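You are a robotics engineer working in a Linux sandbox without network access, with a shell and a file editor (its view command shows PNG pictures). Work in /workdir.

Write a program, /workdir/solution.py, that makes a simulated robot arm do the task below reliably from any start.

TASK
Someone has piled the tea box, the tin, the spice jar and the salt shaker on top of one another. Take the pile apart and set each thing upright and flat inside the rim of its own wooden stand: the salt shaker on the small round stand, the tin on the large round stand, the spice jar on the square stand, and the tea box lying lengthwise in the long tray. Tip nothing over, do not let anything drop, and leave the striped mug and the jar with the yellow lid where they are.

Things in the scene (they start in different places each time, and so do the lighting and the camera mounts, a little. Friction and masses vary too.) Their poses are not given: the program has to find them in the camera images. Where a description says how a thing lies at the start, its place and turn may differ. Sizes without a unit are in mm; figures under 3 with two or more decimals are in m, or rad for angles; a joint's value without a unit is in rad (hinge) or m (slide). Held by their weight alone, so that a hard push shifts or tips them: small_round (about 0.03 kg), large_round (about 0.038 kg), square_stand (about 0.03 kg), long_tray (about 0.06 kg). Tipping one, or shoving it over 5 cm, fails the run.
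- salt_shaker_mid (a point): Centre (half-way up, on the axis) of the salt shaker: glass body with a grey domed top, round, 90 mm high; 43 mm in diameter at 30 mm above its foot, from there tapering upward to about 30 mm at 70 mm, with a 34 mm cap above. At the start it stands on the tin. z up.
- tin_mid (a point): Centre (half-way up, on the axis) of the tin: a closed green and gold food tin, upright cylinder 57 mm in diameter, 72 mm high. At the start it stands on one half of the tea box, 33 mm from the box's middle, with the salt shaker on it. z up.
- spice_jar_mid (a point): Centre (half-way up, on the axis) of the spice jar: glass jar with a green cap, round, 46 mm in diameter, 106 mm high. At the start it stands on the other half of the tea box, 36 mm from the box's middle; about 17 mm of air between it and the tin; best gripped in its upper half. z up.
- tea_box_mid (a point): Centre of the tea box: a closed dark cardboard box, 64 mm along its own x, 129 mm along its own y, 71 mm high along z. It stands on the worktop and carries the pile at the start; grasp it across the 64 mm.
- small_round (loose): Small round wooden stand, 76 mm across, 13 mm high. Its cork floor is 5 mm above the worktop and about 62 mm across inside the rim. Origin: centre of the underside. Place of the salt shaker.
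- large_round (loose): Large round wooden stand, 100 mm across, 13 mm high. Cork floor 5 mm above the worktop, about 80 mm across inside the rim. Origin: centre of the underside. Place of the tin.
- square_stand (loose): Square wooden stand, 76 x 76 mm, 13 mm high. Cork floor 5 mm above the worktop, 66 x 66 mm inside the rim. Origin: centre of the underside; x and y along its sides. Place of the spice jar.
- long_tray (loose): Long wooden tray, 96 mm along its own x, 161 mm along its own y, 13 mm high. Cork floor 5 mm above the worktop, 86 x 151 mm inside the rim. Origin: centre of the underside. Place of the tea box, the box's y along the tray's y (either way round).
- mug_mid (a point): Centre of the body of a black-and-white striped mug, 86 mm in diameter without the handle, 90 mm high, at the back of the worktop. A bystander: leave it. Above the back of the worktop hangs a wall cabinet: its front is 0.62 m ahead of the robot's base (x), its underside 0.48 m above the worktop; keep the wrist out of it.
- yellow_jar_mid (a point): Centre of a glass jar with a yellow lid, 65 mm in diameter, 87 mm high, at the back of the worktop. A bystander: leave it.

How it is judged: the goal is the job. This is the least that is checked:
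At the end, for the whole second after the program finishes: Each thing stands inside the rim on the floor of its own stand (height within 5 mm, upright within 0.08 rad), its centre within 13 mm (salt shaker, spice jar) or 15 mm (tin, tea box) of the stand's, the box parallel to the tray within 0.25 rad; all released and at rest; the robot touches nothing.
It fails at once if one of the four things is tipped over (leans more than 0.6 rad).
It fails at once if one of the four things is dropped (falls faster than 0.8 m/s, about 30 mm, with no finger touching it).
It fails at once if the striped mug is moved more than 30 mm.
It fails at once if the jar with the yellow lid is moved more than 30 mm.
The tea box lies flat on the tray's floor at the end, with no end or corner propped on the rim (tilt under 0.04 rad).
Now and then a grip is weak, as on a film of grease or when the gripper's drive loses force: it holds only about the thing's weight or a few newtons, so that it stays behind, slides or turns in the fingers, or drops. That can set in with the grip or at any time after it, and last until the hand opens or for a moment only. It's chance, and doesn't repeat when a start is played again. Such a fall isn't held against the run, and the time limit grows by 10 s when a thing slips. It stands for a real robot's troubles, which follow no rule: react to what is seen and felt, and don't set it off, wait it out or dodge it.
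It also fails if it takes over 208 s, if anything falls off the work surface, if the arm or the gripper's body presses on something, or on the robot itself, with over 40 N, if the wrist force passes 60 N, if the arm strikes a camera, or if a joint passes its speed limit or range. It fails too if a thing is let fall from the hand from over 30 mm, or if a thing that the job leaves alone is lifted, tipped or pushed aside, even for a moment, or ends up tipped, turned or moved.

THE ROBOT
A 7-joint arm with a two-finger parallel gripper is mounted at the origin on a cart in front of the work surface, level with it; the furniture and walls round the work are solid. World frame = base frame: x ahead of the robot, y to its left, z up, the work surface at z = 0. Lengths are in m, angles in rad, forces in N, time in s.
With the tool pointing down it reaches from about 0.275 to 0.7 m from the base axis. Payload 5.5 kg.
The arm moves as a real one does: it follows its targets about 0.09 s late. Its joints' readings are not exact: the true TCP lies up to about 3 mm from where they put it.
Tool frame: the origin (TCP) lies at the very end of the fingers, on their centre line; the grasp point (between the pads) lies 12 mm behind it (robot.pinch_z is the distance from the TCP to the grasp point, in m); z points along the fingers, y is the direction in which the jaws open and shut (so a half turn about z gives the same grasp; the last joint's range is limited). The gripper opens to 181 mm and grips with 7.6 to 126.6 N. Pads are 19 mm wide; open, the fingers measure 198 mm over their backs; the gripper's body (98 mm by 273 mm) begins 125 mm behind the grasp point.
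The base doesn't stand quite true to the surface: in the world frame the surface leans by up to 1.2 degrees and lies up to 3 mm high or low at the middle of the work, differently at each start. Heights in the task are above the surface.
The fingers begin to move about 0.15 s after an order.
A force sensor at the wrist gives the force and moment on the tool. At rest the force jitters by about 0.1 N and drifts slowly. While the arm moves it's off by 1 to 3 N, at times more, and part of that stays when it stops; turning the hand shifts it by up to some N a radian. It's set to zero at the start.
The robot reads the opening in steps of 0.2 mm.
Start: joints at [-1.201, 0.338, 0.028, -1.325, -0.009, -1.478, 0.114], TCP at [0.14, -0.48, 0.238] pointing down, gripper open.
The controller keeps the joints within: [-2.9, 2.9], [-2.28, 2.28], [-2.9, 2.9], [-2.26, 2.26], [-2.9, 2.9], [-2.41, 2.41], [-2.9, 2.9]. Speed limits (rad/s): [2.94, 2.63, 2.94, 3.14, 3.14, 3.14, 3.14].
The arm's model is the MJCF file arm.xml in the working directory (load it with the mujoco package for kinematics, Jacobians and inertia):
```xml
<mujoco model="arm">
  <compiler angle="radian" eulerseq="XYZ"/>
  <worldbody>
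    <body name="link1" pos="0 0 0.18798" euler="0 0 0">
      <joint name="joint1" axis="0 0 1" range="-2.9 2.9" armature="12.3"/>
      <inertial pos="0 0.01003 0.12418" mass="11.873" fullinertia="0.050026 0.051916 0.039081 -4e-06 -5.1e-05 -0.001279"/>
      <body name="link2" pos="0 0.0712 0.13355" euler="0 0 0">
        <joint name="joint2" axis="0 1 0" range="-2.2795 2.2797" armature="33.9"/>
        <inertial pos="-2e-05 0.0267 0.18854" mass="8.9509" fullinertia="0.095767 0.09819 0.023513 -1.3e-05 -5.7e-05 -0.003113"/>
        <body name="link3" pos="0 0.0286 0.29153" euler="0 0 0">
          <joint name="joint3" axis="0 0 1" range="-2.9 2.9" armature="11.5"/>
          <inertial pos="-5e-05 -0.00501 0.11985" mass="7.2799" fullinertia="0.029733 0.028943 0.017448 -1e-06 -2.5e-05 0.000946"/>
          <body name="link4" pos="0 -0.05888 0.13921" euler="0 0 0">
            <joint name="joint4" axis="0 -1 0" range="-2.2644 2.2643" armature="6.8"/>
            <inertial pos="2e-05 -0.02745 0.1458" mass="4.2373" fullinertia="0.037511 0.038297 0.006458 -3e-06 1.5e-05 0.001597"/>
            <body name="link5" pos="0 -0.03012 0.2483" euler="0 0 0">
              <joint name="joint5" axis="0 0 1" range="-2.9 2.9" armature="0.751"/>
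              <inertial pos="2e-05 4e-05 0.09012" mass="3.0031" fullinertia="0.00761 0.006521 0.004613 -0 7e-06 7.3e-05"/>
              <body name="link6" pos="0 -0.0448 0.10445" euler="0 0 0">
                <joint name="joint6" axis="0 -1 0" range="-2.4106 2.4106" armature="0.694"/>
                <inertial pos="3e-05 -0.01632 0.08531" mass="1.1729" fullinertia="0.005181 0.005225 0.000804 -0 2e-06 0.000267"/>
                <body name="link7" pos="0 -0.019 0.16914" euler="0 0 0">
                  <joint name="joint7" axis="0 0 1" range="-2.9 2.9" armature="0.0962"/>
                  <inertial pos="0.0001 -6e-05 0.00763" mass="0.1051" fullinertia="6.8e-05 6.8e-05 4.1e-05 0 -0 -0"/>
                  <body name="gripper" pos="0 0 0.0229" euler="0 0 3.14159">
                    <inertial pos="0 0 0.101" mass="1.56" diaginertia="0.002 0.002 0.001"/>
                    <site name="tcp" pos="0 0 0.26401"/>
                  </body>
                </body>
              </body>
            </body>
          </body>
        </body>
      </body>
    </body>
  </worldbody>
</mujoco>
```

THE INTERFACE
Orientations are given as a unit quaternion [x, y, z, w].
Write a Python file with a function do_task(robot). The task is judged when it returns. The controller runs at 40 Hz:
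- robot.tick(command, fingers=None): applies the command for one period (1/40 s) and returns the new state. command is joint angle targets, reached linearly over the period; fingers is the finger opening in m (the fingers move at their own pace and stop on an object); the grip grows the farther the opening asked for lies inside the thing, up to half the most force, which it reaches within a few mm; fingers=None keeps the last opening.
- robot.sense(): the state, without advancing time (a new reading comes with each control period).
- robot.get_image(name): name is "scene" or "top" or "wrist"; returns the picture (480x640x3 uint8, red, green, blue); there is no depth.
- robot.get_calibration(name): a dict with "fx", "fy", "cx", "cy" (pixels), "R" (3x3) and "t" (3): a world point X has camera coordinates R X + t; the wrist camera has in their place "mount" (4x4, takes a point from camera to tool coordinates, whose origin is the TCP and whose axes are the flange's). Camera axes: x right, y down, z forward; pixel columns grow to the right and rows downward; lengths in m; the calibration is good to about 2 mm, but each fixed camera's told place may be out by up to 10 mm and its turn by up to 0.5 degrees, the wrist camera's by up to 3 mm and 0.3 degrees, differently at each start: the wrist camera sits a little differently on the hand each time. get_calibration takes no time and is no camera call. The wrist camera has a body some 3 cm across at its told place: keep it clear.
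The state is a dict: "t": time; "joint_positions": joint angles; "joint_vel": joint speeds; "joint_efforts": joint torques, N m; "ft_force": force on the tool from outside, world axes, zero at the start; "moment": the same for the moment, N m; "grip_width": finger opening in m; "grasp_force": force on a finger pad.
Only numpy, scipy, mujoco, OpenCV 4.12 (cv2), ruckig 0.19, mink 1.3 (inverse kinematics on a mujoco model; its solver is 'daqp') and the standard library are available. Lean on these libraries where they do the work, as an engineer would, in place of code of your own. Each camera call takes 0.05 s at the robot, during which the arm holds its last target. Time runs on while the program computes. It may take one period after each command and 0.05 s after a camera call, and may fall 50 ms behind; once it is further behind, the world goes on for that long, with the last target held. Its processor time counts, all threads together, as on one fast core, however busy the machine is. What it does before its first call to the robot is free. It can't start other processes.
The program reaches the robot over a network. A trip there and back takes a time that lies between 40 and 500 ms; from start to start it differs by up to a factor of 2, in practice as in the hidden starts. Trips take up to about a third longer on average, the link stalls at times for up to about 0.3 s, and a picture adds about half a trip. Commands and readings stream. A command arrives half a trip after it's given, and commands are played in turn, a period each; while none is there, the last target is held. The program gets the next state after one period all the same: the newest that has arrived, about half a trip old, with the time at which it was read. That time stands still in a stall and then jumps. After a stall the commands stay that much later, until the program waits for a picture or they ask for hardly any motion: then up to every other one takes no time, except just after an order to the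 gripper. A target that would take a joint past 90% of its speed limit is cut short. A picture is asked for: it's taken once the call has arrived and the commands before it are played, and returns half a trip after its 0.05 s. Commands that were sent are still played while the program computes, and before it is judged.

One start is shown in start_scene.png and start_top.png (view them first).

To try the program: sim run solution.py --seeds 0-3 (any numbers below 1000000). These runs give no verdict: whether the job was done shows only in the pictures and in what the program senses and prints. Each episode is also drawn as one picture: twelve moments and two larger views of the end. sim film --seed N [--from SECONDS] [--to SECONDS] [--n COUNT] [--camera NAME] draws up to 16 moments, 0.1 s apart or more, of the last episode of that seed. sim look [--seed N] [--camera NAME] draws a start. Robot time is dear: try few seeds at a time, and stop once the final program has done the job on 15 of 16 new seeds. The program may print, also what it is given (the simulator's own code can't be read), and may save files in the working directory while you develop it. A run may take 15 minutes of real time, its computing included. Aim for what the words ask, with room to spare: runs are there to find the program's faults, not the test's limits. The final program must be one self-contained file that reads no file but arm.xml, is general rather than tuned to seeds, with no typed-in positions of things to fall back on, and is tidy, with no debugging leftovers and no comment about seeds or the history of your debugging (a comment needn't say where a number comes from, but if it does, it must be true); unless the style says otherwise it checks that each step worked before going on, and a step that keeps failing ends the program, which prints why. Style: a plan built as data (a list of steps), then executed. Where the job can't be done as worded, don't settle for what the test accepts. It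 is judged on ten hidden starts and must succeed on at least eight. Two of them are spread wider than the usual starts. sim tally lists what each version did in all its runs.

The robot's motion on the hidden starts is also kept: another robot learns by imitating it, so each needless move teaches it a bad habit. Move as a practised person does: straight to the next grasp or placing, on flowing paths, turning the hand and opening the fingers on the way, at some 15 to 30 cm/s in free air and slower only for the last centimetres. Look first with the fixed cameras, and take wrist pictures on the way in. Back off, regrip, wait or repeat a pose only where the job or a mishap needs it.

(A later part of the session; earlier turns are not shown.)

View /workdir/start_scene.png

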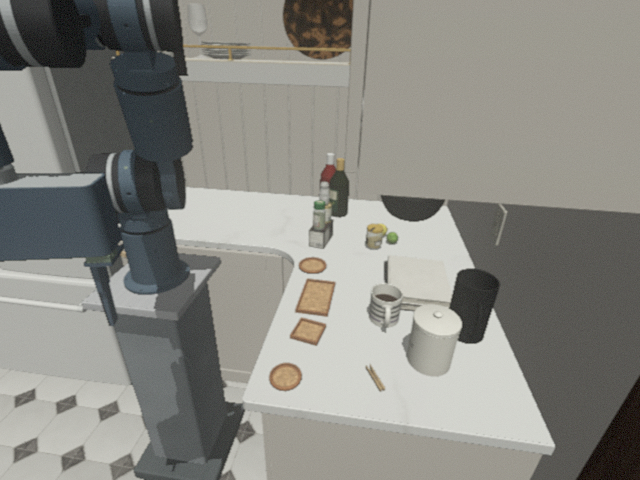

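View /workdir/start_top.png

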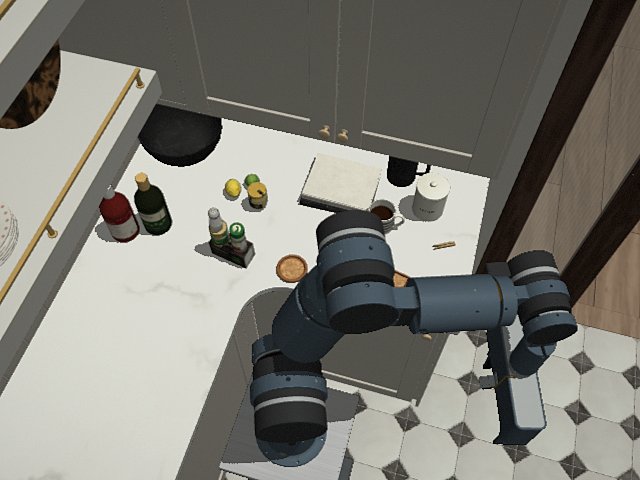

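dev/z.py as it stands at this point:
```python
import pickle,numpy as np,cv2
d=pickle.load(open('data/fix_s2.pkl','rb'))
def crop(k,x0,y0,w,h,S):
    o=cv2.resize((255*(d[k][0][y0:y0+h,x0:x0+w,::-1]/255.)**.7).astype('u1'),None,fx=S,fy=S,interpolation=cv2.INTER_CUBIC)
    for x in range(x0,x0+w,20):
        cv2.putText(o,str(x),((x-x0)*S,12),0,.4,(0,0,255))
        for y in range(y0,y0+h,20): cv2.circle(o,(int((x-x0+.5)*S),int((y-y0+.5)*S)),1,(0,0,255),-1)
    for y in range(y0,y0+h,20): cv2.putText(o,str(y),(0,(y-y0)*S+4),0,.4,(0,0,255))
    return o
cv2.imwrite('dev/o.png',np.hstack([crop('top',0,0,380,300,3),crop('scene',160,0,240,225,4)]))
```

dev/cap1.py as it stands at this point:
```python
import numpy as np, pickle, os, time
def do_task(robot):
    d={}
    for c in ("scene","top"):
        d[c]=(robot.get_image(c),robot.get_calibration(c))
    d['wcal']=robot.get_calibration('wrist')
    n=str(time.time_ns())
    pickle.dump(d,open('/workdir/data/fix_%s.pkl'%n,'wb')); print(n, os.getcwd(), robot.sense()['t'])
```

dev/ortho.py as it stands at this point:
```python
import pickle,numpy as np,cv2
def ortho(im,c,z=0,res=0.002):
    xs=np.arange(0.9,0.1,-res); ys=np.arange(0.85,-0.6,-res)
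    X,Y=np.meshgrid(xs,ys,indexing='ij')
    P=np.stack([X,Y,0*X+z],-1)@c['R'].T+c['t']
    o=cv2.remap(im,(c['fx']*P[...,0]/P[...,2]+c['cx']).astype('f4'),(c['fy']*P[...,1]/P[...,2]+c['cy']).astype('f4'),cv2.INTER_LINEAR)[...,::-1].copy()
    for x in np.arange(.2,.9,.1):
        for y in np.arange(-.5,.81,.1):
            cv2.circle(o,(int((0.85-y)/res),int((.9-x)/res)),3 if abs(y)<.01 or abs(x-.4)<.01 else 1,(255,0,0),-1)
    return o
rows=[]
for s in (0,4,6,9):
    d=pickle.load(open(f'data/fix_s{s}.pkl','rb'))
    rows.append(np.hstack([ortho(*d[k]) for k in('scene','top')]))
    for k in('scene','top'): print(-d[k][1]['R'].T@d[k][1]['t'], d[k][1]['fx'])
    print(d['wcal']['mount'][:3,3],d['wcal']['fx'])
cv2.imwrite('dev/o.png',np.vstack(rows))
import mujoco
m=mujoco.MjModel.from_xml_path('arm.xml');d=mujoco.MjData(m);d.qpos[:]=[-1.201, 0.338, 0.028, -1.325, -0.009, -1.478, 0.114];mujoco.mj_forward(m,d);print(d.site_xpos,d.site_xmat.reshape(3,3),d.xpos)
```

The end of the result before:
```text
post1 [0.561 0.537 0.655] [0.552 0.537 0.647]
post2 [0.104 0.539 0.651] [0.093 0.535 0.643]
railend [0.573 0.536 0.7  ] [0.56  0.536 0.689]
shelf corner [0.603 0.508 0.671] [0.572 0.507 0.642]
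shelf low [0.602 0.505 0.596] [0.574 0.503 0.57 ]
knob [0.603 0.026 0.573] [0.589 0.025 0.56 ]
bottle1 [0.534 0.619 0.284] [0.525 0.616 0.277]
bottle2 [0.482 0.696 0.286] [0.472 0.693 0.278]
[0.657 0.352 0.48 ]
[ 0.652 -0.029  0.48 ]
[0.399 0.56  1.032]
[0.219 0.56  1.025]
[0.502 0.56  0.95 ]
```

```bash
cd /workdir; cat > dev/z.py <<E
import pickle,numpy as np,cv2
pics,log=pickle.load(open('data/sv4.pkl','rb'))
def crop(i,x0,y0,w,h,S): return cv2.resize(pics[i][1][y0:y0+h,x0:x0+w,::-1],None,fx=S,fy=S,interpolation=cv2.INTER_CUBIC)
cv2.imwrite('dev/o.png',np.vstack([np.hstack([crop(4,230,200,200,140,5),crop(3,50,170,200,140,5)]),np.hstack([crop(8,360,130,200,170,5),crop(4,440,200,200,170,5)])]))
t=np.array([l[3]['t'] for l in log]); print(t[:60]); print([p[3]['t'] for p in pics])
print(np.array([l[3]['ft_force'] for l in log])[::12].round(2))
E
python dev/z.py
```

View /workdir/dev/o.png

```text
[0.7917 0.8167 0.8417 0.8667 0.8917 0.9167 1.     1.025  1.05   1.1
 1.125  1.15   1.175  1.1917 1.2167 1.2417 1.2667 1.275  1.275  1.275
 1.325  1.325  1.35   1.375  1.4    1.425  1.45   1.5417 1.5667 1.6
 1.625  1.65   1.675  1.7    1.725  1.7417 1.7667 1.7917 1.8167 1.8417
 1.875  1.9    1.925  1.95   1.975  1.9917 2.     2.025  2.05   2.075
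 2.1    2.125  2.15   2.175  2.2    2.225  2.25   2.3    2.325  2.35  ]
[0.3333, 0.7917, 4.7667, 6.1167, 8.0333, 8.6167, 9.05, 10.3667, 14.0833]
[[ 0.07  0.04  0.03]
 [-0.68 -0.54 -0.65]
 [ 0.59 -0.01 -0.48]
 [ 0.37 -1.21 -0.7 ]
 [-0.2   0.46  0.75]
 [ 0.49 -1.64 -1.03]
 [ 0.28 -0.28  1.23]
 [ 0.43  3.51  0.99]
 [ 2.45 -0.15  0.37]
 [ 1.47 -0.25  0.6 ]
 [-0.2  -0.09  0.9 ]
 [ 0.15 -0.99 -0.97]
 [ 0.24 -0.1  -0.02]
 [ 0.22 -0.1  -0.08]
 [ 1.14  0.41  0.46]
 [ 0.25 -0.2  -0.01]
 [ 0.3  -0.14  0.12]
 [ 2.21 -1.3   0.97]
 [ 0.31 -0.31  1.14]
 [ 0.35 -0.1  -0.01]
 [ 0.35 -0.    0.05]
 [ 0.36 -0.73  2.55]
 [ 0.19 -0.15  0.16]
 [ 0.31  0.07 -0.04]
 [ 0.55 -0.    0.78]
 [ 0.43  0.75 -0.09]
 [ 0.92  1.38 -0.73]
 [ 0.07 -0.63  0.07]
 [ 0.98  1.6  -0.52]
 [ 0.78  0.38  0.22]
 [ 0.33 -0.38  0.09]
 [ 0.47  0.58 -0.41]
 [ 0.64  0.03  0.14]]
```

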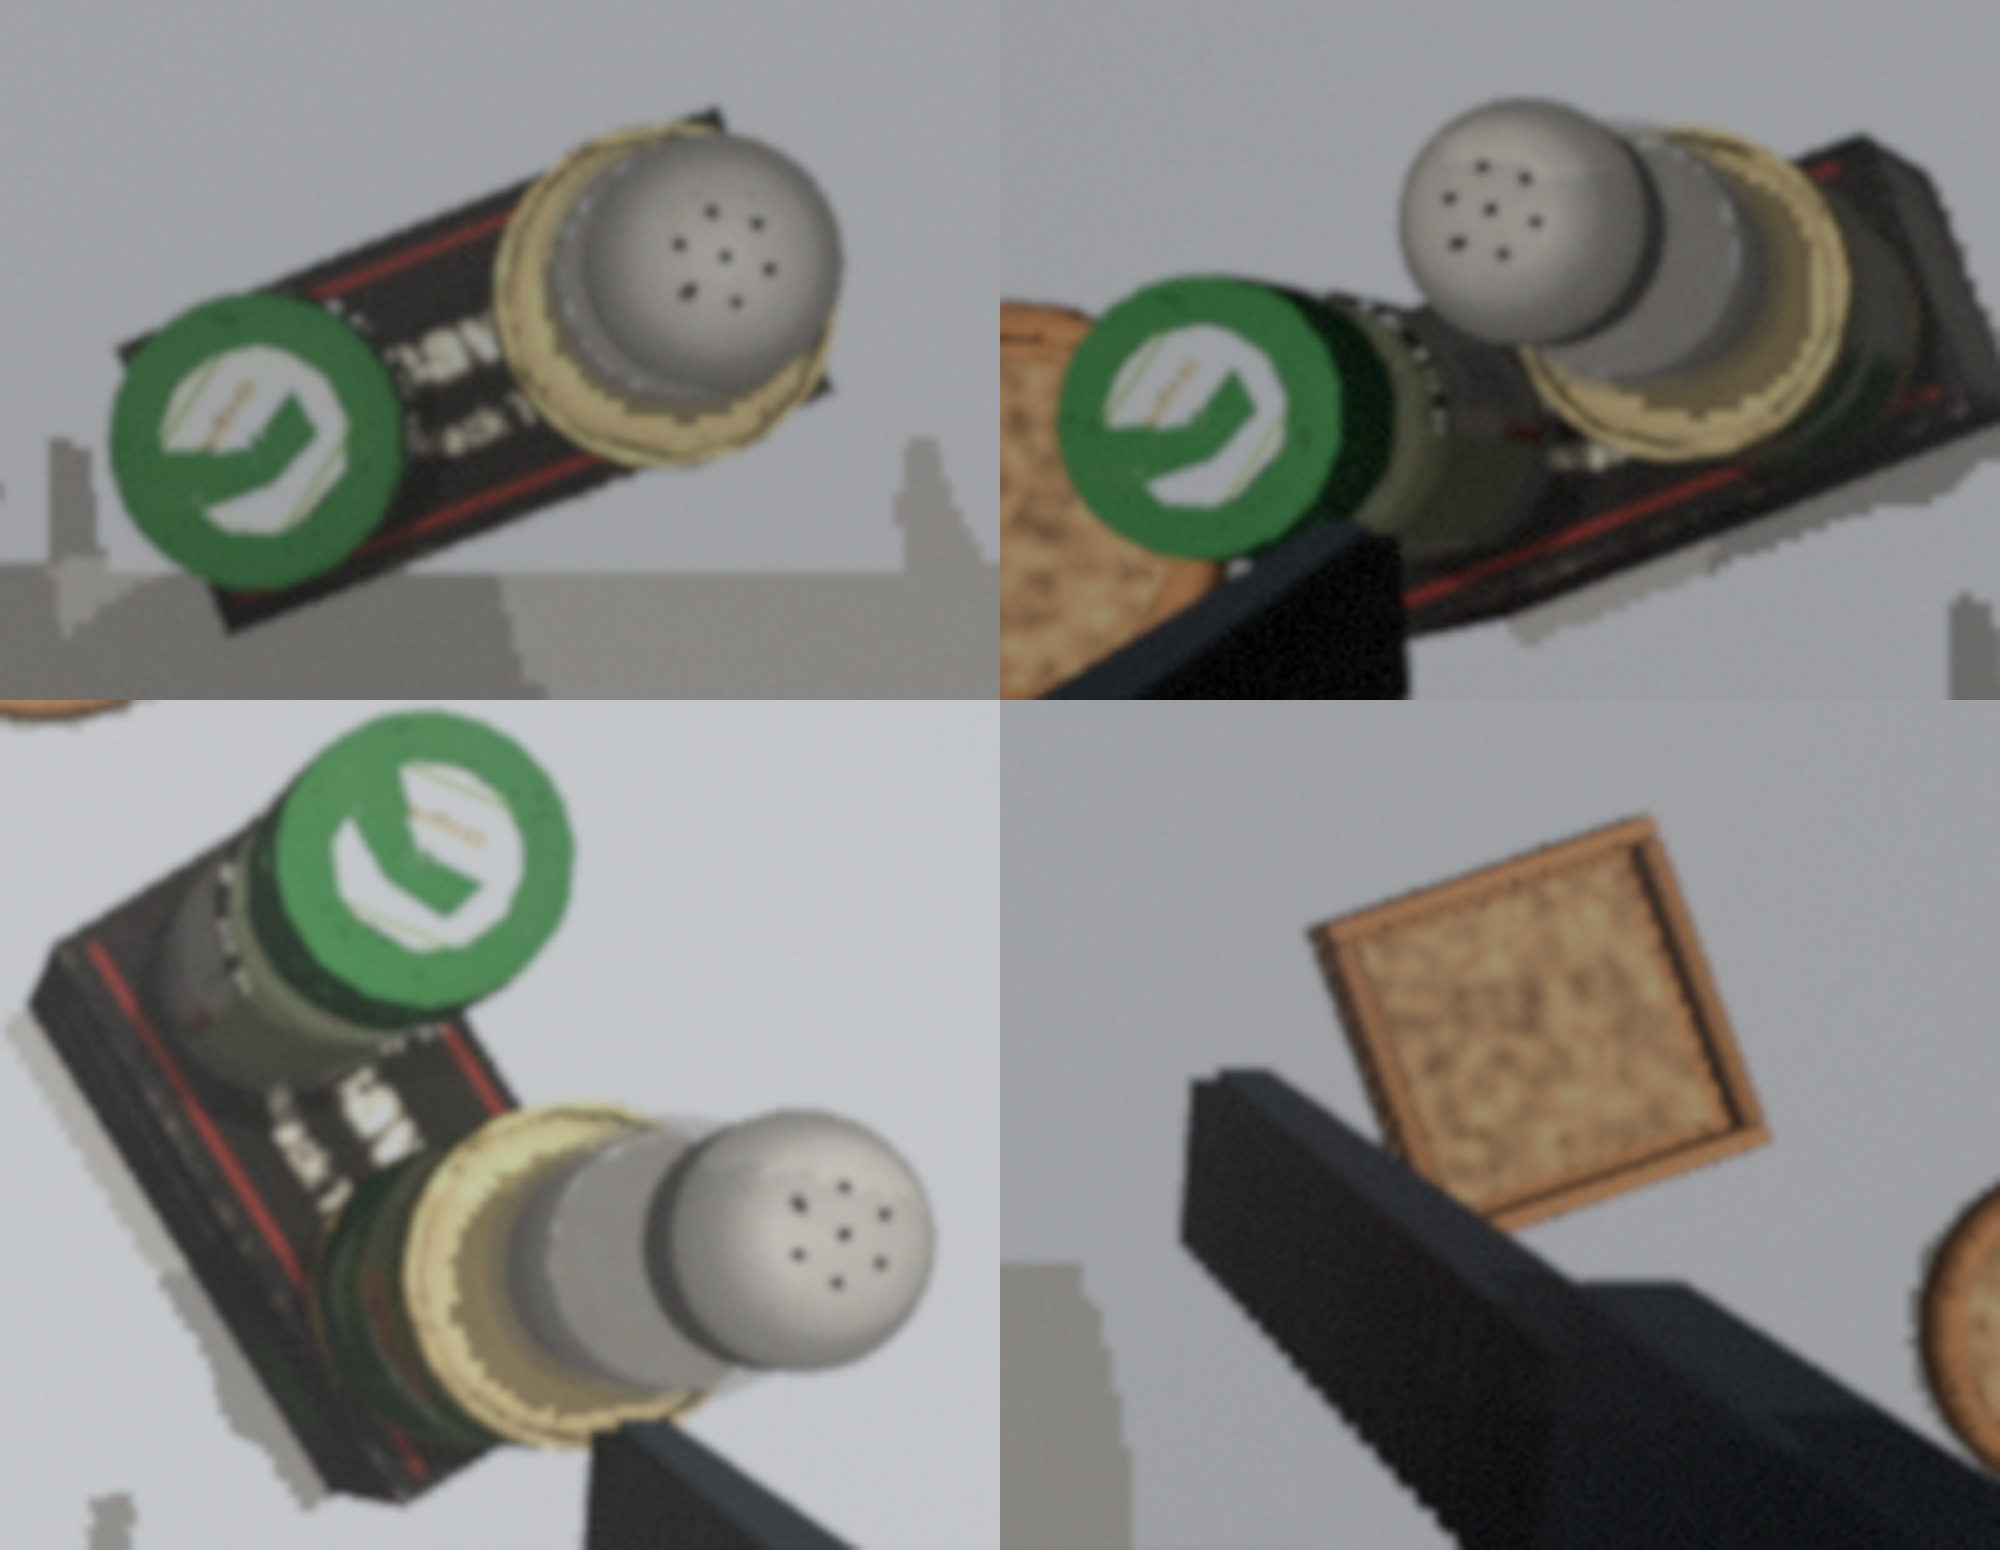

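```bash
cd /workdir; cat > dev/capseeds.sh <<'E'
#!/bin/bash
sim run dev/cap1.py --seeds $1 | awk '/^seed/{s=$2; sub(":","",s)} /\/workdir [0-9]/{print "mv data/fix_"$1".pkl data/fix_s"s".pkl"}' | bash
E
bash dev/capseeds.sh 12-39; ls data | wc -l
cat > dev/cues.py <<'E'
import pickle,numpy as np,cv2
def ramp(v,a,b): return np.clip((v-a)/(b-a),0,1)
def ortho(im,c,z=0,res=0.003):
    X,Y=np.meshgrid(np.arange(0.66,0.28,-res),np.arange(0.62,-0.42,-res),indexing='ij')
    P=np.stack([X,Y,0*X+z],-1)@c['R'].T+c['t']
    return cv2.remap(im,(c['fx']*P[...,0]/P[...,2]+c['cx']).astype('f4'),(c['fy']*P[...,1]/P[...,2]+c['cy']).astype('f4'),cv2.INTER_LINEAR)
rows=[]
for s in range(12,40):
    d=pickle.load(open(f'data/fix_s{s}.pkl','rb'))
    rows.append(np.hstack([ortho(*d[k])[...,::-1] for k in('scene','top')]))
cv2.imwrite('dev/o.png',np.hstack([np.vstack(rows[:14]),np.vstack(rows[14:])]))
E
python dev/cues.py
```

View /workdir/dev/o.png

```text
41
```

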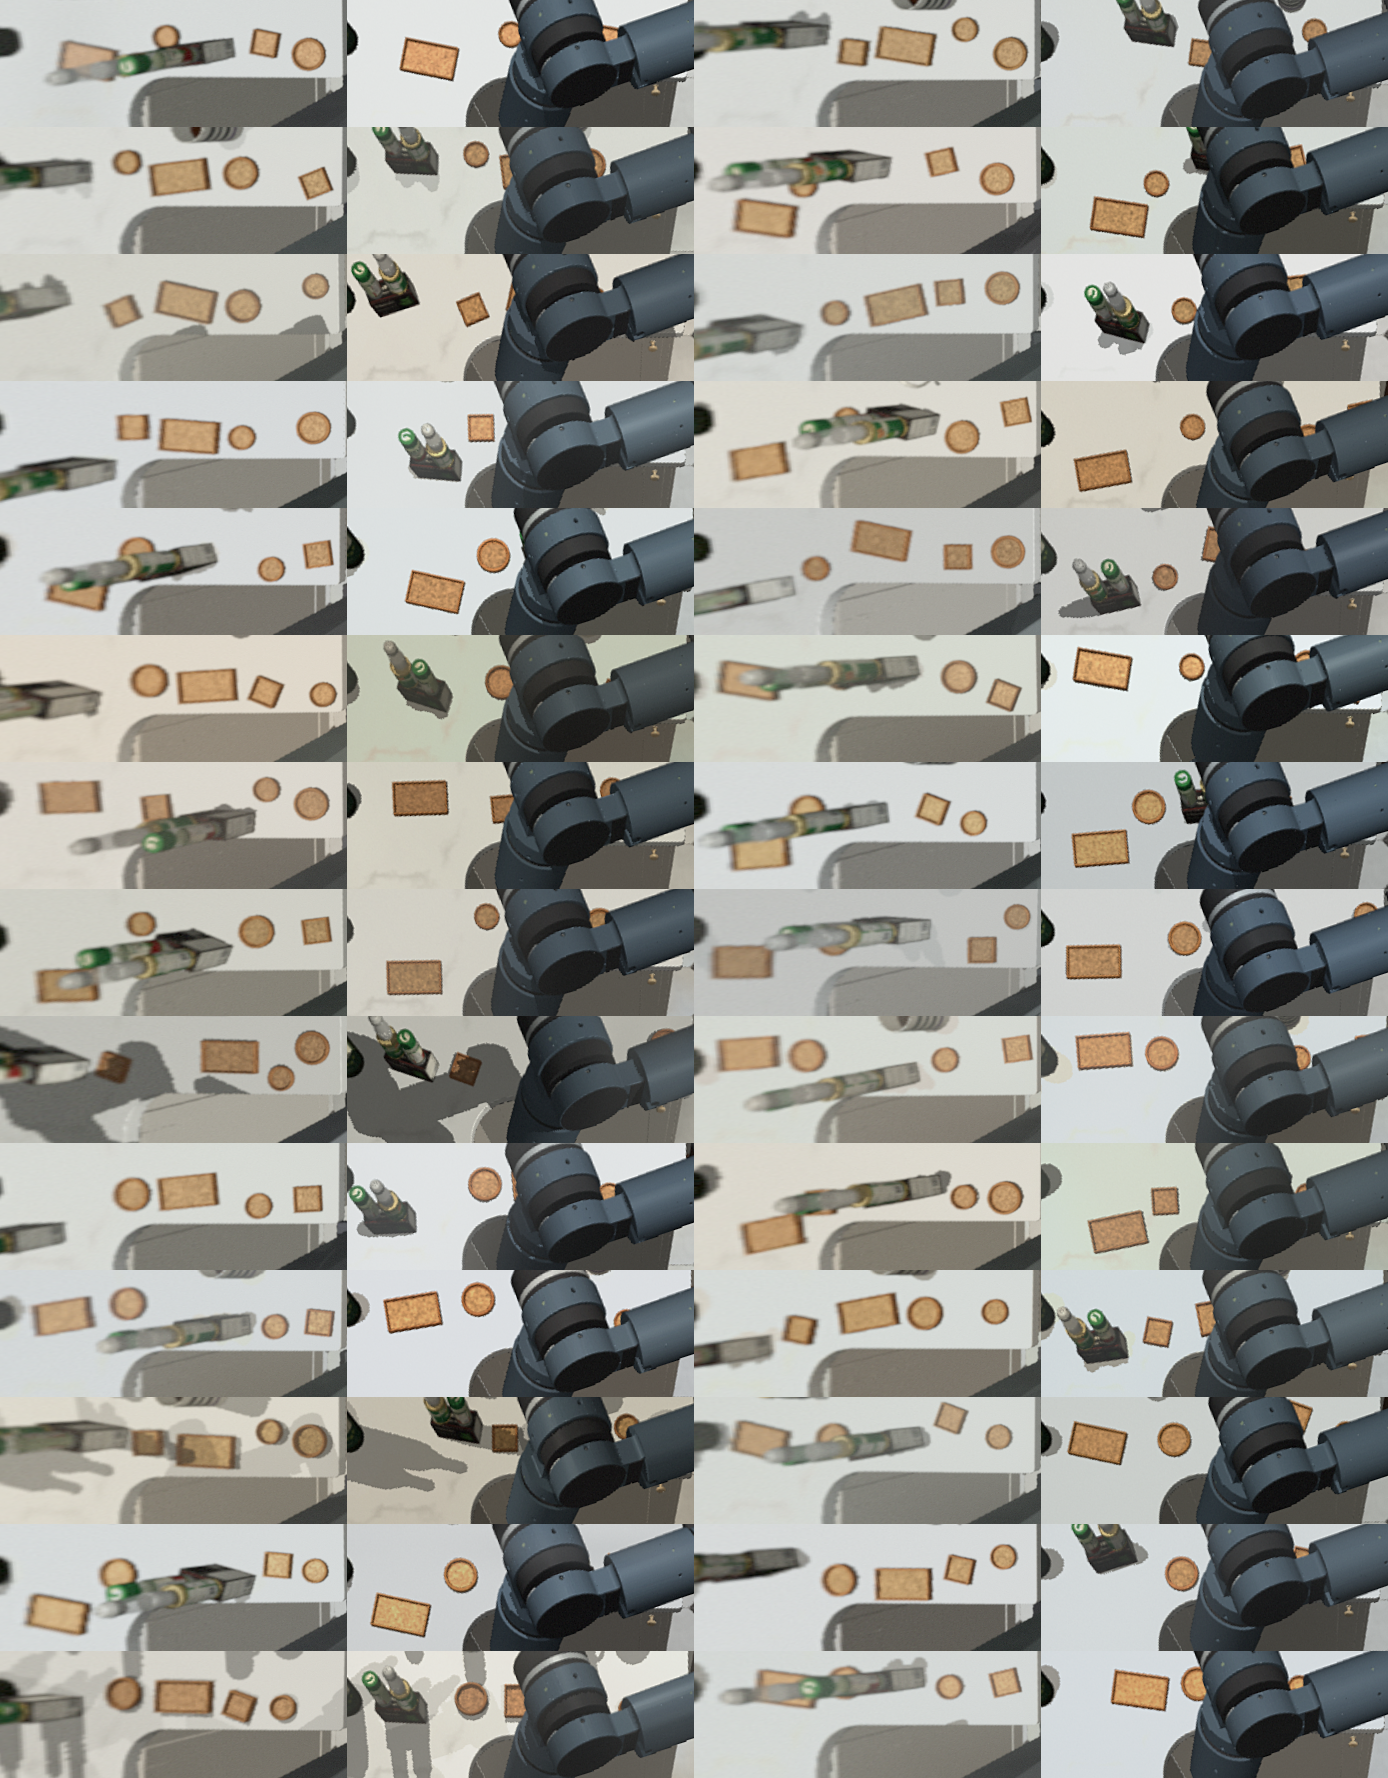

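```bash
cd /workdir; cat > dev/p1.py <<'E'
import itertools
from dataclasses import dataclass
import cv2, numpy as np
from scipy import ndimage
from scipy.spatial.transform import Rotation

@dataclass(frozen=True)
class Shape:
    width: float
    length: float
    height: float
    round: bool
    def outline(self, yaw=0.0, grow=0.0):
        half = np.array([self.width, self.length]) / 2 + grow
        if self.round:
            a = np.linspace(0, 2*np.pi, 36, endpoint=False)
            return np.c_[np.cos(a), np.sin(a)] * half
        return (half * [[1, 1], [-1, 1], [-1, -1], [1, -1]]) @ turn(yaw)[:2,:2].T
    def yaws(self, step):
        return [0.0] if self.round else np.arange(0, np.pi/2 if self.width == self.length else np.pi, step)
SALT,JAR,TIN,BOX='salt','jar','tin','box'
SHAPES={SALT:Shape(.043,.043,.09,True),JAR:Shape(.046,.046,.106,True),TIN:Shape(.057,.057,.072,True),BOX:Shape(.064,.129,.071,False),
 'small':Shape(.076,.076,.013,True),'large':Shape(.1,.1,.013,True),'square':Shape(.076,.076,.013,False),'tray':Shape(.096,.161,.013,False)}
def turn(y): c,s=np.cos(y),np.sin(y); return np.array([[c,-s,0],[s,c,0],[0,0,1]])
def ramp(v,a,b): return np.clip((v-a)/(b-a),0,1)
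def wood(r,g,b):
    hue=(r-g)/np.maximum(r-b,.01)
    return ramp((r-b)/(r+.08),.12,.24)*ramp(hue,.22,.34)*ramp(hue,.9,.75)
def green(r,g,b): return ramp((g-np.maximum(r,b))/(g+.1),.05,.2)*ramp(g-r,.03,.1)
def gold(r,g,b): return ramp((g-b)/(g+.1),.08,.2)*ramp((r-g)/np.maximum(r-b,.01),.45,.3)*ramp(g-r,.08,.03)*ramp(g,.2,.4)
def bright(r,g,b): return ramp(np.minimum(r,b),.72,.88)
def dark(r,g,b): return ramp(np.maximum(r,np.maximum(g,b)),.55,.3)
def ground(r,g,b): return np.maximum(bright(r,g,b),wood(r,g,b))
def solid(r,g,b): return 1-ground(r,g,b)
def stand_evidence(r,g,b): return 1.25*wood(r,g,b)-.25-.75*bright(r,g,b)
class Grid:
    def __init__(s,low,high,step):
        s.step=step; s.xy=np.stack(np.meshgrid(*[np.arange(a,b,step) for a,b in zip(low,high)],indexing='ij'),-1)
    def stamp(s,poly):
        n=int(np.abs(poly).max()/s.step)+2
        k=np.zeros(((2*n+1)*4,)*2,np.uint8)
        cv2.fillConvexPoly(k,np.round(((poly[:,::-1]/s.step+n+.5)*4-.5)*16).astype(np.int32),255,shift=4)
        return cv2.resize(k,(2*n+1,)*2,interpolation=cv2.INTER_AREA).astype(np.float32)/255
ZONE=((.28,-.44),(.68,.62))
class View:
    def __init__(s,im,c):
        s.im=im;s.c=c;s.R=c['R'];s.t=c['t'];s.white=np.ones(3,'f4')
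        rgb=np.stack(s.plan(Grid((.44,-.38),(.64,.55),.01),0),-1).reshape(-1,3); rgb=rgb[rgb.sum(1)>0]
        l=rgb.sum(1); lo,hi=np.percentile(l,[65,90]); s.white=rgb[(l>=lo)&(l<=hi)].mean(0)
    def project(s,X):
        P=X@s.R.T+s.t; return P[...,:2]/P[...,2:]*[s.c['fx'],s.c['fy']]+[s.c['cx'],s.c['cy']]
    def plan(s,g,z):
        uv=s.project(np.dstack([g.xy,np.full(g.xy.shape[:2],z)])).astype('f4')
        return cv2.split(cv2.remap(s.im,uv,None,cv2.INTER_LINEAR).astype('f4')/s.white)
def corr(m,k): return cv2.filter2D(m,-1,k,borderType=cv2.BORDER_CONSTANT)
def find_stands(views):
    g=Grid(*ZONE,.004)
    ev=[stand_evidence(*v.plan(g,.008)) for v in views]
    score={};yawm={}
    for n in('tray','small','large','square'):
        ys=np.array(SHAPES[n].yaws(.2)); ks=[g.stamp(SHAPES[n].outline(y)) for y in ys]
        s=np.array([[corr(e,k) for k in ks] for e in ev])
        score[n]=sum(cv2.dilate(np.maximum(v.max(0),0),np.ones((7,7)))+.1*np.maximum(v.max(0),0) for v in s); yawm[n]=(ys,s)
    def peak(m): return np.unravel_index(m.argmax(),m.shape)
    def pose(n,i):
        ys,s=yawm[n]; near=np.linalg.norm(g.xy-g.xy[i],axis=-1)<.02
        t=s[:,:,near]; v,k,j=peak(t); return np.r_[g.xy[near][j],ys[k]],t.max()/g.stamp(SHAPES[n].outline()).sum()
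    out={'tray':pose('tray',peak(score['tray']))}
    p=out['tray'][0]; loc=np.abs((g.xy-p[:2])@turn(p[2])[:2,:2]); free=(loc>[.048+.03,.08+.03]).any(-1)
    sites=[]
    for _ in range(3):
        i=peak(score['small']*free); d=np.linalg.norm(g.xy-g.xy[i],axis=-1); sites.append(d<.025); free=free&(d>.08)
    names=('small','large','square')
    tot=sorted([(sum(score[n][m].max() for n,m in zip(p,sites)),p) for p in itertools.permutations(names)])
    for n,m in zip(tot[-1][1],sites): out[n]=pose(n,peak(score[n]*m))
    return out,tot[-1][0]-tot[-2][0]
def find_pile(views,g,step,slack):
    yaws=np.arange(0,2*np.pi,step); tot=0
    disc=lambda r:Shape(2*r,2*r,0,True)
    layers=[(green,.172,disc(.02),.036,1.),(gold,.143,disc(.028),-.033,1.),(dark,.071,SHAPES[BOX],0,.5),(solid,.01,SHAPES[BOX],0,1.5),(solid,.11,disc(.022),-.033,.5),(solid,.125,disc(.018),.036,.5),(solid,.2,disc(.012),-.033,.5),
       (ground,0,Shape(.114,.189,0,False),0,2.),(solid,0,SHAPES[BOX],0,.75)]
    for v in views:
        s=np.zeros((len(yaws),)+g.xy.shape[:2],'f4')
        for cue,z,sh,off,w in layers:
            m=cue(*v.plan(g,z))
            for i,y in enumerate(yaws):
                k=g.stamp(sh.outline(y)+off*turn(y)[:2,1]); s[i]+=corr(m,k*(w/k.sum()))
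        tot=tot+ndimage.maximum_filter(s,(1,slack,slack))+.1*s
    return tot,yaws
E
cat > dev/t1.py <<'E'
import pickle,time,sys
from p1 import *
np.set_printoptions(precision=3,suppress=True)
rows=[]
for s in range(40):
    d=pickle.load(open(f'data/fix_s{s}.pkl','rb')); t0=time.process_time()
    V=[View(*d[k]) for k in('scene','top')]
    st,mg=find_stands(V); t1=time.process_time()
    g=Grid(*ZONE,.008); tot,ys=find_pile(V,g,np.pi/8,3)
    tot=tot*((g.xy[...,0]>.33)&(g.xy[...,0]<.62)&(g.xy[...,1]<.56))
    k,i,j=np.unravel_index(tot.argmax(),tot.shape); p=np.r_[g.xy[i,j],ys[k]]
    second=tot[:,np.linalg.norm(g.xy-p[:2],axis=-1)>.08].max()
    print(s,'%.2f %.2f'%(t1-t0,time.process_time()-t1),'margin %d'%mg,p,'%.2f %.2f'%(tot.max(),second),*['%s %.2f'%(v[0],v[1]) for n,v in sorted(st.items())])
    G=Grid(*ZONE,.0035); r=[]
    for v in V:
        o=np.ascontiguousarray(np.clip(cv2.merge(v.plan(G,.005))*220,0,255).astype('u1')[...,::-1])
        for n,q in [(n,q[0]) for n,q in st.items()]+[(BOX,p)]:
            cv2.polylines(o,[((SHAPES[n].outline(q[2])+q[:2]-ZONE[0])/.0035)[:,::-1].astype('i4')],True,(255,0,0))
        cv2.circle(o,tuple(((p[:2]+.036*turn(p[2])[:2,1]-ZONE[0])/.0035)[::-1].astype(int)),3,(0,255,0),-1)
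        o=o[::-1,::-1].copy(); cv2.putText(o,str(s),(0,110),0,.5,(0,0,255)); r.append(o)
    rows.append(np.hstack(r))
rows+=[rows[0]*0]*2
cv2.imwrite('dev/o.png',np.hstack([np.vstack(rows[i:i+14]) for i in(0,14,28)]))
E
OMP_NUM_THREADS=1 python dev/t1.py
```

View /workdir/dev/o.png

```text
0 0.27 0.50 margin 0 [0.544 0.104 0.   ] 11.20 9.51 [ 0.536 -0.072  0.   ] 0.97 [0.42  0.536 0.   ] 1.00 [0.468 0.288 0.4  ] 0.96 [0.44 0.46 3.  ] 0.98
1 0.26 0.46 margin 140 [ 0.568 -0.088  3.142] 11.05 9.44 [ 0.54  -0.296  0.   ] 0.96 [ 0.48  -0.156  0.   ] 0.93 [0.544 0.248 1.4  ] 0.95 [0.448 0.392 0.   ] 0.97
2 0.32 0.45 margin 117 [ 0.56  -0.032  3.142] 10.77 10.00 [ 0.484 -0.144  0.   ] 0.95 [0.476 0.168 0.   ] 0.98 [ 0.544 -0.336  1.2  ] 0.97 [0.448 0.352 3.   ] 0.98
3 0.26 0.46 margin 125 [ 0.576 -0.072  0.   ] 10.99 9.51 [0.5   0.176 0.   ] 0.95 [ 0.552 -0.348  0.   ] 0.88 [ 0.544 -0.24   0.2  ] 0.89 [0.52  0.356 3.   ] 0.99
4 0.26 0.45 margin 126 [0.528 0.032 0.393] 10.37 9.40 [0.496 0.176 0.   ] 0.94 [ 0.464 -0.332  0.   ] 0.96 [ 0.532 -0.212  0.4  ] 0.95 [0.38 0.48 3.  ] 0.96
5 0.25 0.45 margin 99 [ 0.568 -0.072  0.   ] 10.32 8.97 [ 0.528 -0.352  0.   ] 0.91 [0.552 0.128 0.   ] 0.51 [ 0.548 -0.208  0.2  ] 0.91 [0.48  0.476 3.   ] 0.97
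6 0.26 0.44 margin 224 [0.56 0.4  0.  ] 11.89 9.27 [ 0.492 -0.328  0.   ] 0.96 [ 0.532 -0.176  0.   ] 0.93 [0.56  0.248 0.2  ] 0.94 [0.54  0.076 3.   ] 0.95
7 0.26 0.45 margin 114 [ 0.472 -0.008  0.   ] 10.33 9.70 [ 0.488 -0.288  0.   ] 0.93 [0.504 0.124 0.   ] 0.74 [ 0.504 -0.16   0.   ] 0.91 [0.532 0.356 0.2  ] 0.99
8 0.29 0.47 margin 150 [0.544 0.368 0.393] 11.04 9.19 [0.536 0.208 0.   ] 0.97 [ 0.572 -0.344  0.   ] 0.92 [ 0.576 -0.212  0.   ] 0.91 [ 0.5   -0.004  0.   ] 0.93
9 0.27 0.45 margin 192 [0.4   0.384 2.749] 12.70 9.47 [ 0.492 -0.22   0.   ] 0.96 [ 0.492 -0.084  0.   ] 0.97 [0.572 0.272 0.   ] 0.98 [0.536 0.076 3.   ] 0.97
10 0.26 0.40 margin 165 [0.536 0.4   3.142] 11.86 9.29 [ 0.496 -0.228  0.   ] 0.97 [0.5   0.284 0.   ] 0.95 [ 0.56  -0.072  0.   ] 0.95 [0.496 0.096 0.   ] 0.96
11 0.26 0.44 margin 141 [0.36  0.376 3.534] 11.39 9.64 [0.516 0.248 0.   ] 0.94 [ 0.528 -0.172  0.   ] 0.94 [ 0.556 -0.276  0.2  ] 0.95 [0.488 0.076 3.   ] 0.96
12 0.26 0.41 margin 101 [ 0.512 -0.04   3.142] 10.80 9.59 [ 0.5   -0.312  0.   ] 0.92 [0.548 0.112 0.   ] 0.89 [ 0.532 -0.184  1.4  ] 0.95 [0.48  0.372 3.   ] 0.98
13 0.25 0.41 margin 165 [0.536 0.4   0.   ] 12.38 9.47 [ 0.524 -0.112  0.   ] 0.95 [0.576 0.232 0.   ] 0.96 [ 0.492 -0.332  0.4  ] 0.93 [0.512 0.072 0.2  ] 0.91
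14 0.25 0.47 margin 203 [0.512 0.464 0.393] 11.67 9.74 [ 0.508 -0.116  0.   ] 0.93 [ 0.564 -0.332  0.   ] 0.91 [0.492 0.244 0.4  ] 0.95 [0.516 0.052 3.   ] 0.93
15 0.25 0.47 margin 201 [0.4   0.336 0.   ] 12.10 9.28 [ 0.52  -0.328  0.   ] 0.91 [ 0.492 -0.112  0.   ] 0.92 [0.516 0.216 0.   ] 0.99 [0.496 0.04  3.   ] 0.93
16 0.28 0.48 margin 121 [0.504 0.024 0.393] 11.02 9.77 [0.516 0.18  0.   ] 0.97 [ 0.48 -0.2   0.  ] 0.95 [ 0.524 -0.34   0.2  ] 0.94 [0.404 0.356 3.   ] 0.96
17 0.25 0.44 margin 147 [0.48  0.376 2.749] 12.29 9.71 [0.524 0.16  0.   ] 0.96 [ 0.484 -0.352  0.   ] 0.92 [ 0.492 -0.184  1.2  ] 0.99 [ 0.508 -0.008  0.   ] 0.93
18 0.26 0.43 margin 161 [ 0.496 -0.08   3.142] 10.32 9.63 [ 0.536 -0.32   0.   ] 0.94 [ 0.58  -0.188  0.   ] 0.91 [0.524 0.14  0.2  ] 0.94 [0.548 0.4   0.   ] 0.99
19 0.25 0.46 margin 151 [ 0.496 -0.024  5.89 ] 11.03 9.65 [ 0.536 -0.156  0.   ] 0.95 [0.576 0.2   0.   ] 0.94 [ 0.536 -0.336  0.2  ] 0.92 [0.392 0.416 0.   ] 0.99
20 0.29 0.45 margin 90 [0.52  0.408 2.749] 10.28 9.00 [ 0.568 -0.32   0.   ] 0.95 [ 0.476 -0.228  0.   ] 0.96 [0.496 0.264 1.2  ] 0.99 [ 0.54 -0.08  0.  ] 0.97
21 0.29 0.49 margin 143 [0.408 0.472 0.   ] 12.11 9.55 [0.508 0.212 0.   ] 0.98 [ 0.476 -0.164  0.   ] 0.95 [ 0.496 -0.312  0.   ] 0.97 [0.516 0.048 0.2  ] 0.92
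22 0.29 0.48 margin 130 [ 0.496 -0.08   0.   ] 10.28 9.37 [0.568 0.228 0.   ] 0.96 [ 0.492 -0.212  0.   ] 0.91 [ 0.504 -0.344  1.4  ] 0.95 [0.532 0.42  0.2  ] 0.99
23 0.24 0.42 margin 169 [0.544 0.28  3.142] 12.32 10.03 [ 0.532 -0.316  0.   ] 0.96 [ 0.556 -0.196  0.   ] 0.94 [0.532 0.144 0.   ] 0.98 [ 0.5   -0.008  0.   ] 0.96
24 0.29 0.41 margin 125 [ 0.488 -0.08   5.89 ] 10.38 9.31 [0.504 0.28  0.   ] 0.90 [ 0.524 -0.332  0.   ] 0.89 [ 0.54 -0.22  1.4 ] 0.92 [0.392 0.428 3.   ] 0.96
25 0.27 0.46 margin 133 [0.488 0.432 0.   ] 11.04 9.94 [0.536 0.236 0.   ] 0.96 [ 0.492 -0.236  0.   ] 0.95 [ 0.496 -0.108  1.2  ] 0.99 [0.524 0.056 0.   ] 0.98
26 0.25 0.48 margin 194 [0.56  0.272 0.   ] 12.34 10.05 [ 0.5   -0.332  0.   ] 0.92 [ 0.572 -0.2    0.   ] 0.92 [0.508 0.132 1.4  ] 0.94 [ 0.524 -0.024  3.   ] 0.97
27 0.28 0.45 margin 117 [0.552 0.08  0.   ] 11.26 9.54 [ 0.508 -0.296  0.   ] 0.91 [0.488 0.272 0.   ] 0.96 [ 0.556 -0.128  0.2  ] 0.93 [0.388 0.384 3.   ] 1.00
28 0.26 0.44 margin 134 [0.432 0.36  5.89 ] 12.12 9.38 [ 0.56  -0.308  0.   ] 0.94 [0.488 0.192 0.   ] 0.93 [ 0.548 -0.156  0.   ] 0.91 [0.508 0.008 0.2  ] 0.95
29 0.32 0.43 margin 154 [ 0.544 -0.072  5.89 ] 10.43 9.43 [ 0.496 -0.192  0.   ] 0.95 [0.52  0.164 0.   ] 0.93 [ 0.568 -0.348  0.2  ] 0.95 [0.388 0.432 0.2  ] 0.97
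30 0.29 0.45 margin 167 [0.392 0.384 3.534] 10.23 9.25 [ 0.532 -0.328  0.   ] 0.93 [0.452 0.248 0.   ] 0.92 [ 0.516 -0.18   0.   ] 0.97 [0.564 0.048 3.   ] 0.94
31 0.30 0.37 margin 118 [ 0.552 -0.008  0.393] 10.06 9.38 [ 0.536 -0.18   0.   ] 0.94 [0.56  0.168 0.   ] 0.96 [ 0.484 -0.316  1.2  ] 0.96 [0.556 0.436 3.   ] 0.99
32 0.25 0.43 margin 149 [0.504 0.104 0.   ] 11.55 9.81 [0.524 0.296 0.   ] 0.97 [ 0.48  -0.224  0.   ] 0.94 [ 0.52  -0.104  1.2  ] 0.98 [0.396 0.44  0.   ] 0.96
33 0.30 0.45 margin 176 [ 0.544 -0.048  0.   ] 9.41 9.30 [0.508 0.188 0.   ] 0.97 [ 0.58  -0.356  0.   ] 0.91 [ 0.48  -0.252  0.   ] 0.97 [0.44 0.46 0.  ] 1.00
34 0.29 0.46 margin 152 [ 0.488 -0.016  0.   ] 9.77 9.34 [0.544 0.256 0.   ] 0.97 [ 0.532 -0.14   0.   ] 0.93 [ 0.564 -0.356  0.2  ] 0.93 [0.552 0.428 0.   ] 0.96
35 0.24 0.41 margin 145 [ 0.52  -0.072  0.   ] 10.43 9.33 [ 0.5  -0.32  0.  ] 0.94 [ 0.5   -0.196  0.   ] 0.94 [0.484 0.248 0.   ] 0.97 [0.392 0.388 0.2  ] 0.99
36 0.31 0.47 margin 208 [0.416 0.432 3.534] 12.19 9.54 [ 0.532 -0.08   0.   ] 0.98 [ 0.536 -0.288  0.   ] 0.96 [0.484 0.292 1.4  ] 0.98 [0.532 0.088 0.2  ] 0.96
37 0.29 0.54 margin 133 [ 0.52  -0.008  0.393] 9.90 9.64 [0.528 0.22  0.   ] 0.97 [ 0.544 -0.3    0.   ] 0.86 [ 0.6   -0.156  1.2  ] 0.89 [0.52  0.448 3.   ] 0.96
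38 0.29 0.47 margin 132 [0.544 0.384 0.393] 11.90 9.71 [0.508 0.196 0.   ] 0.96 [ 0.564 -0.312  0.   ] 0.95 [ 0.524 -0.184  1.4  ] 0.96 [ 0.48  -0.016  0.   ] 0.95
39 0.30 0.47 margin 118 [ 0.568 -0.016  3.142] 10.12 9.54 [0.56  0.152 0.   ] 0.64 [ 0.556 -0.156  0.   ] 0.88 [ 0.568 -0.32   0.2  ] 0.92 [0.54  0.324 3.   ] 0.99
```

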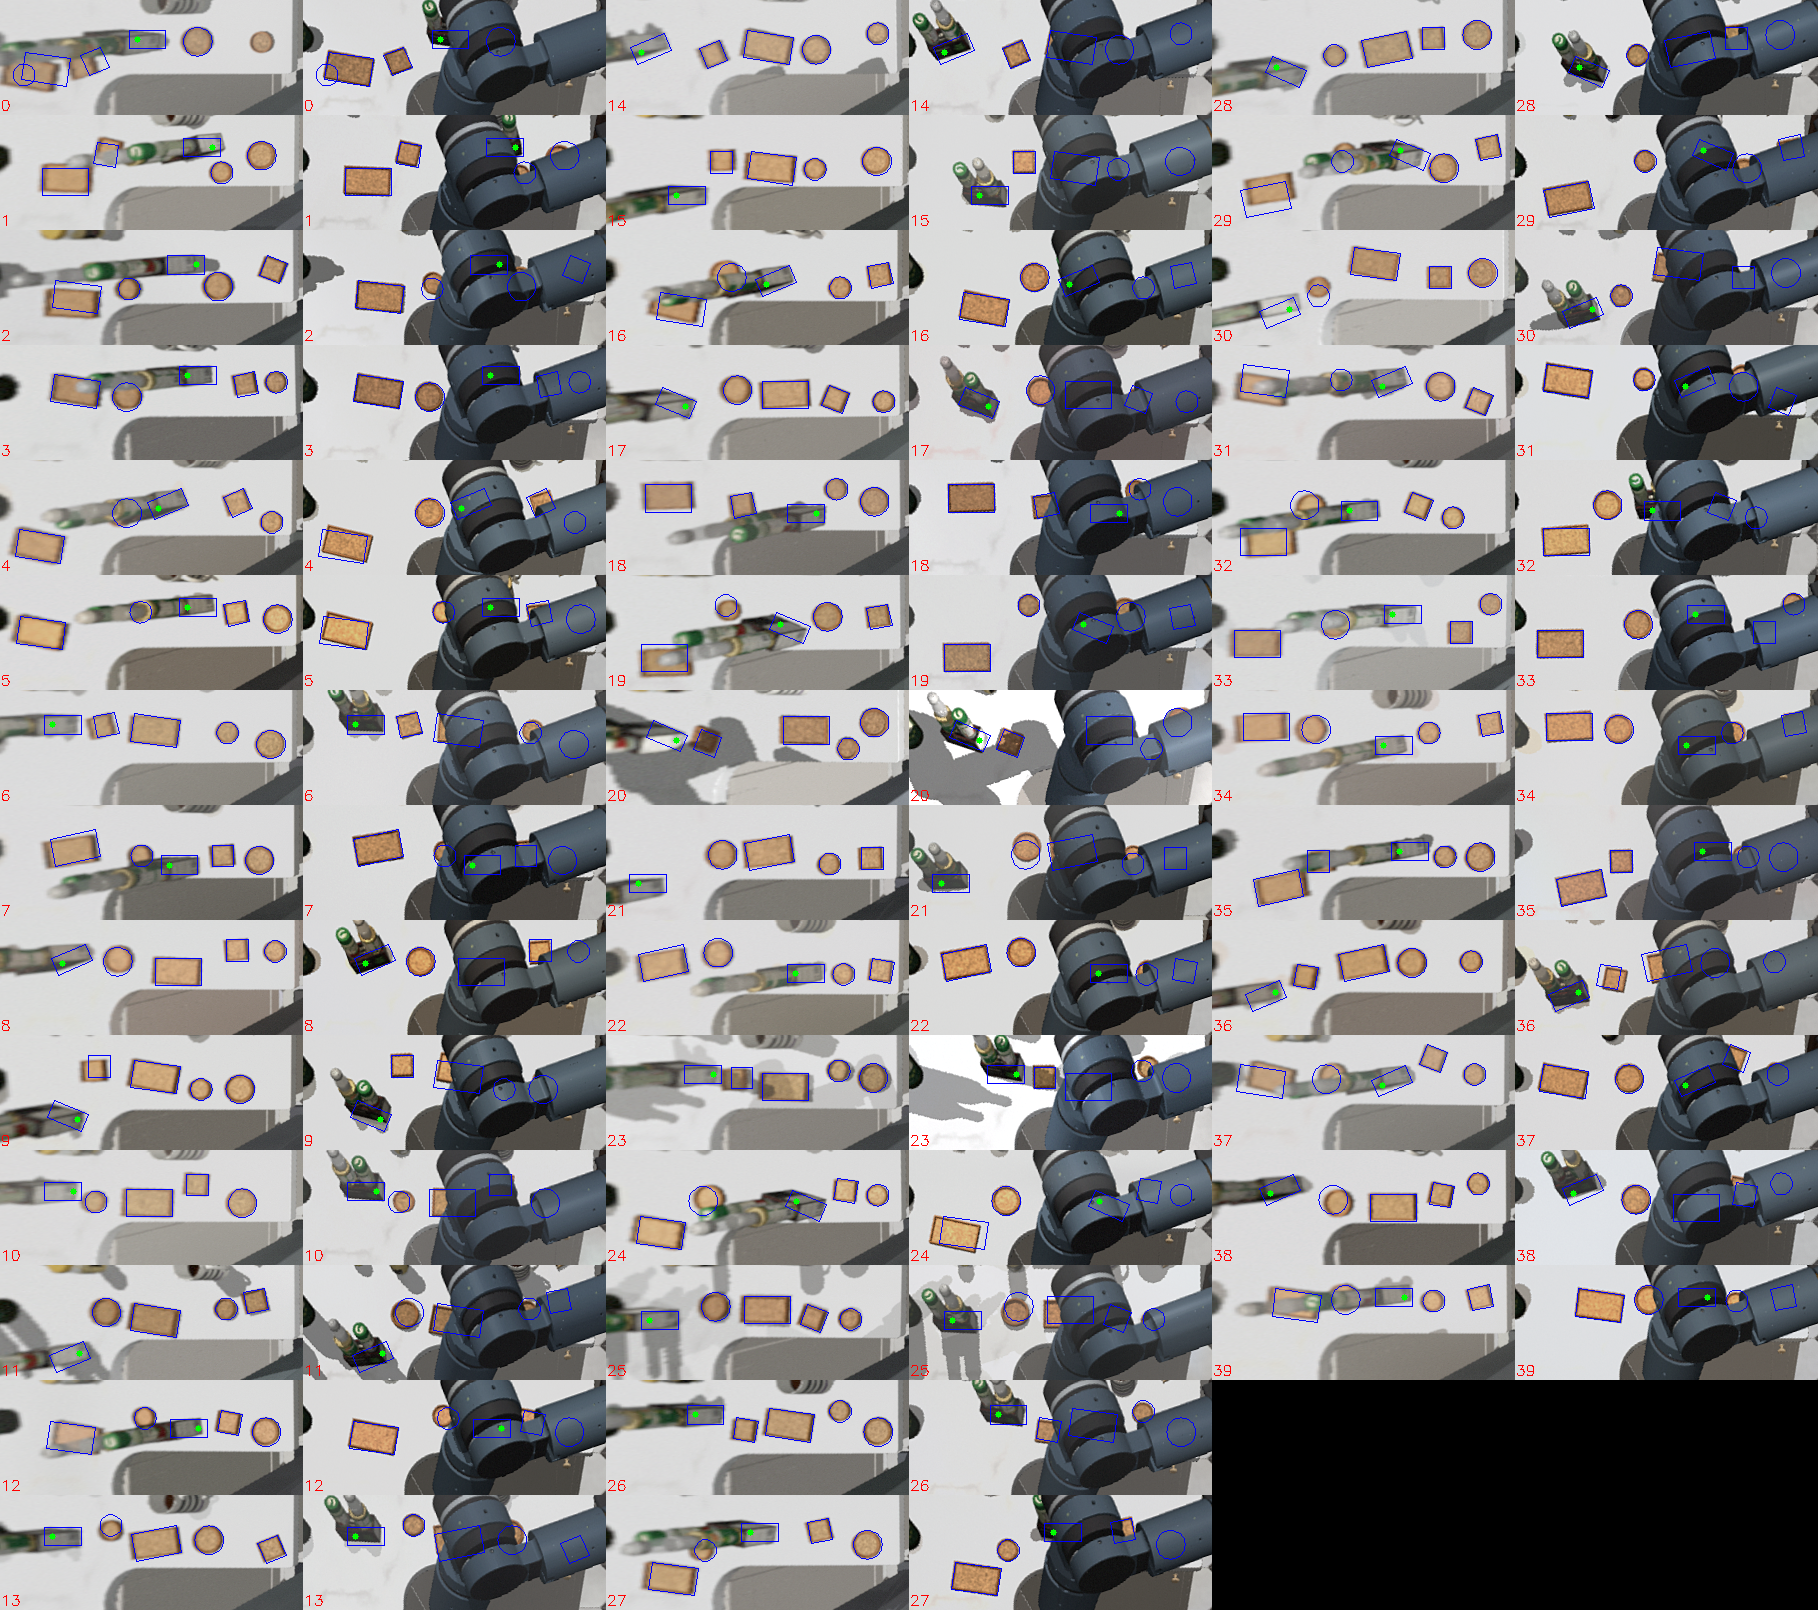

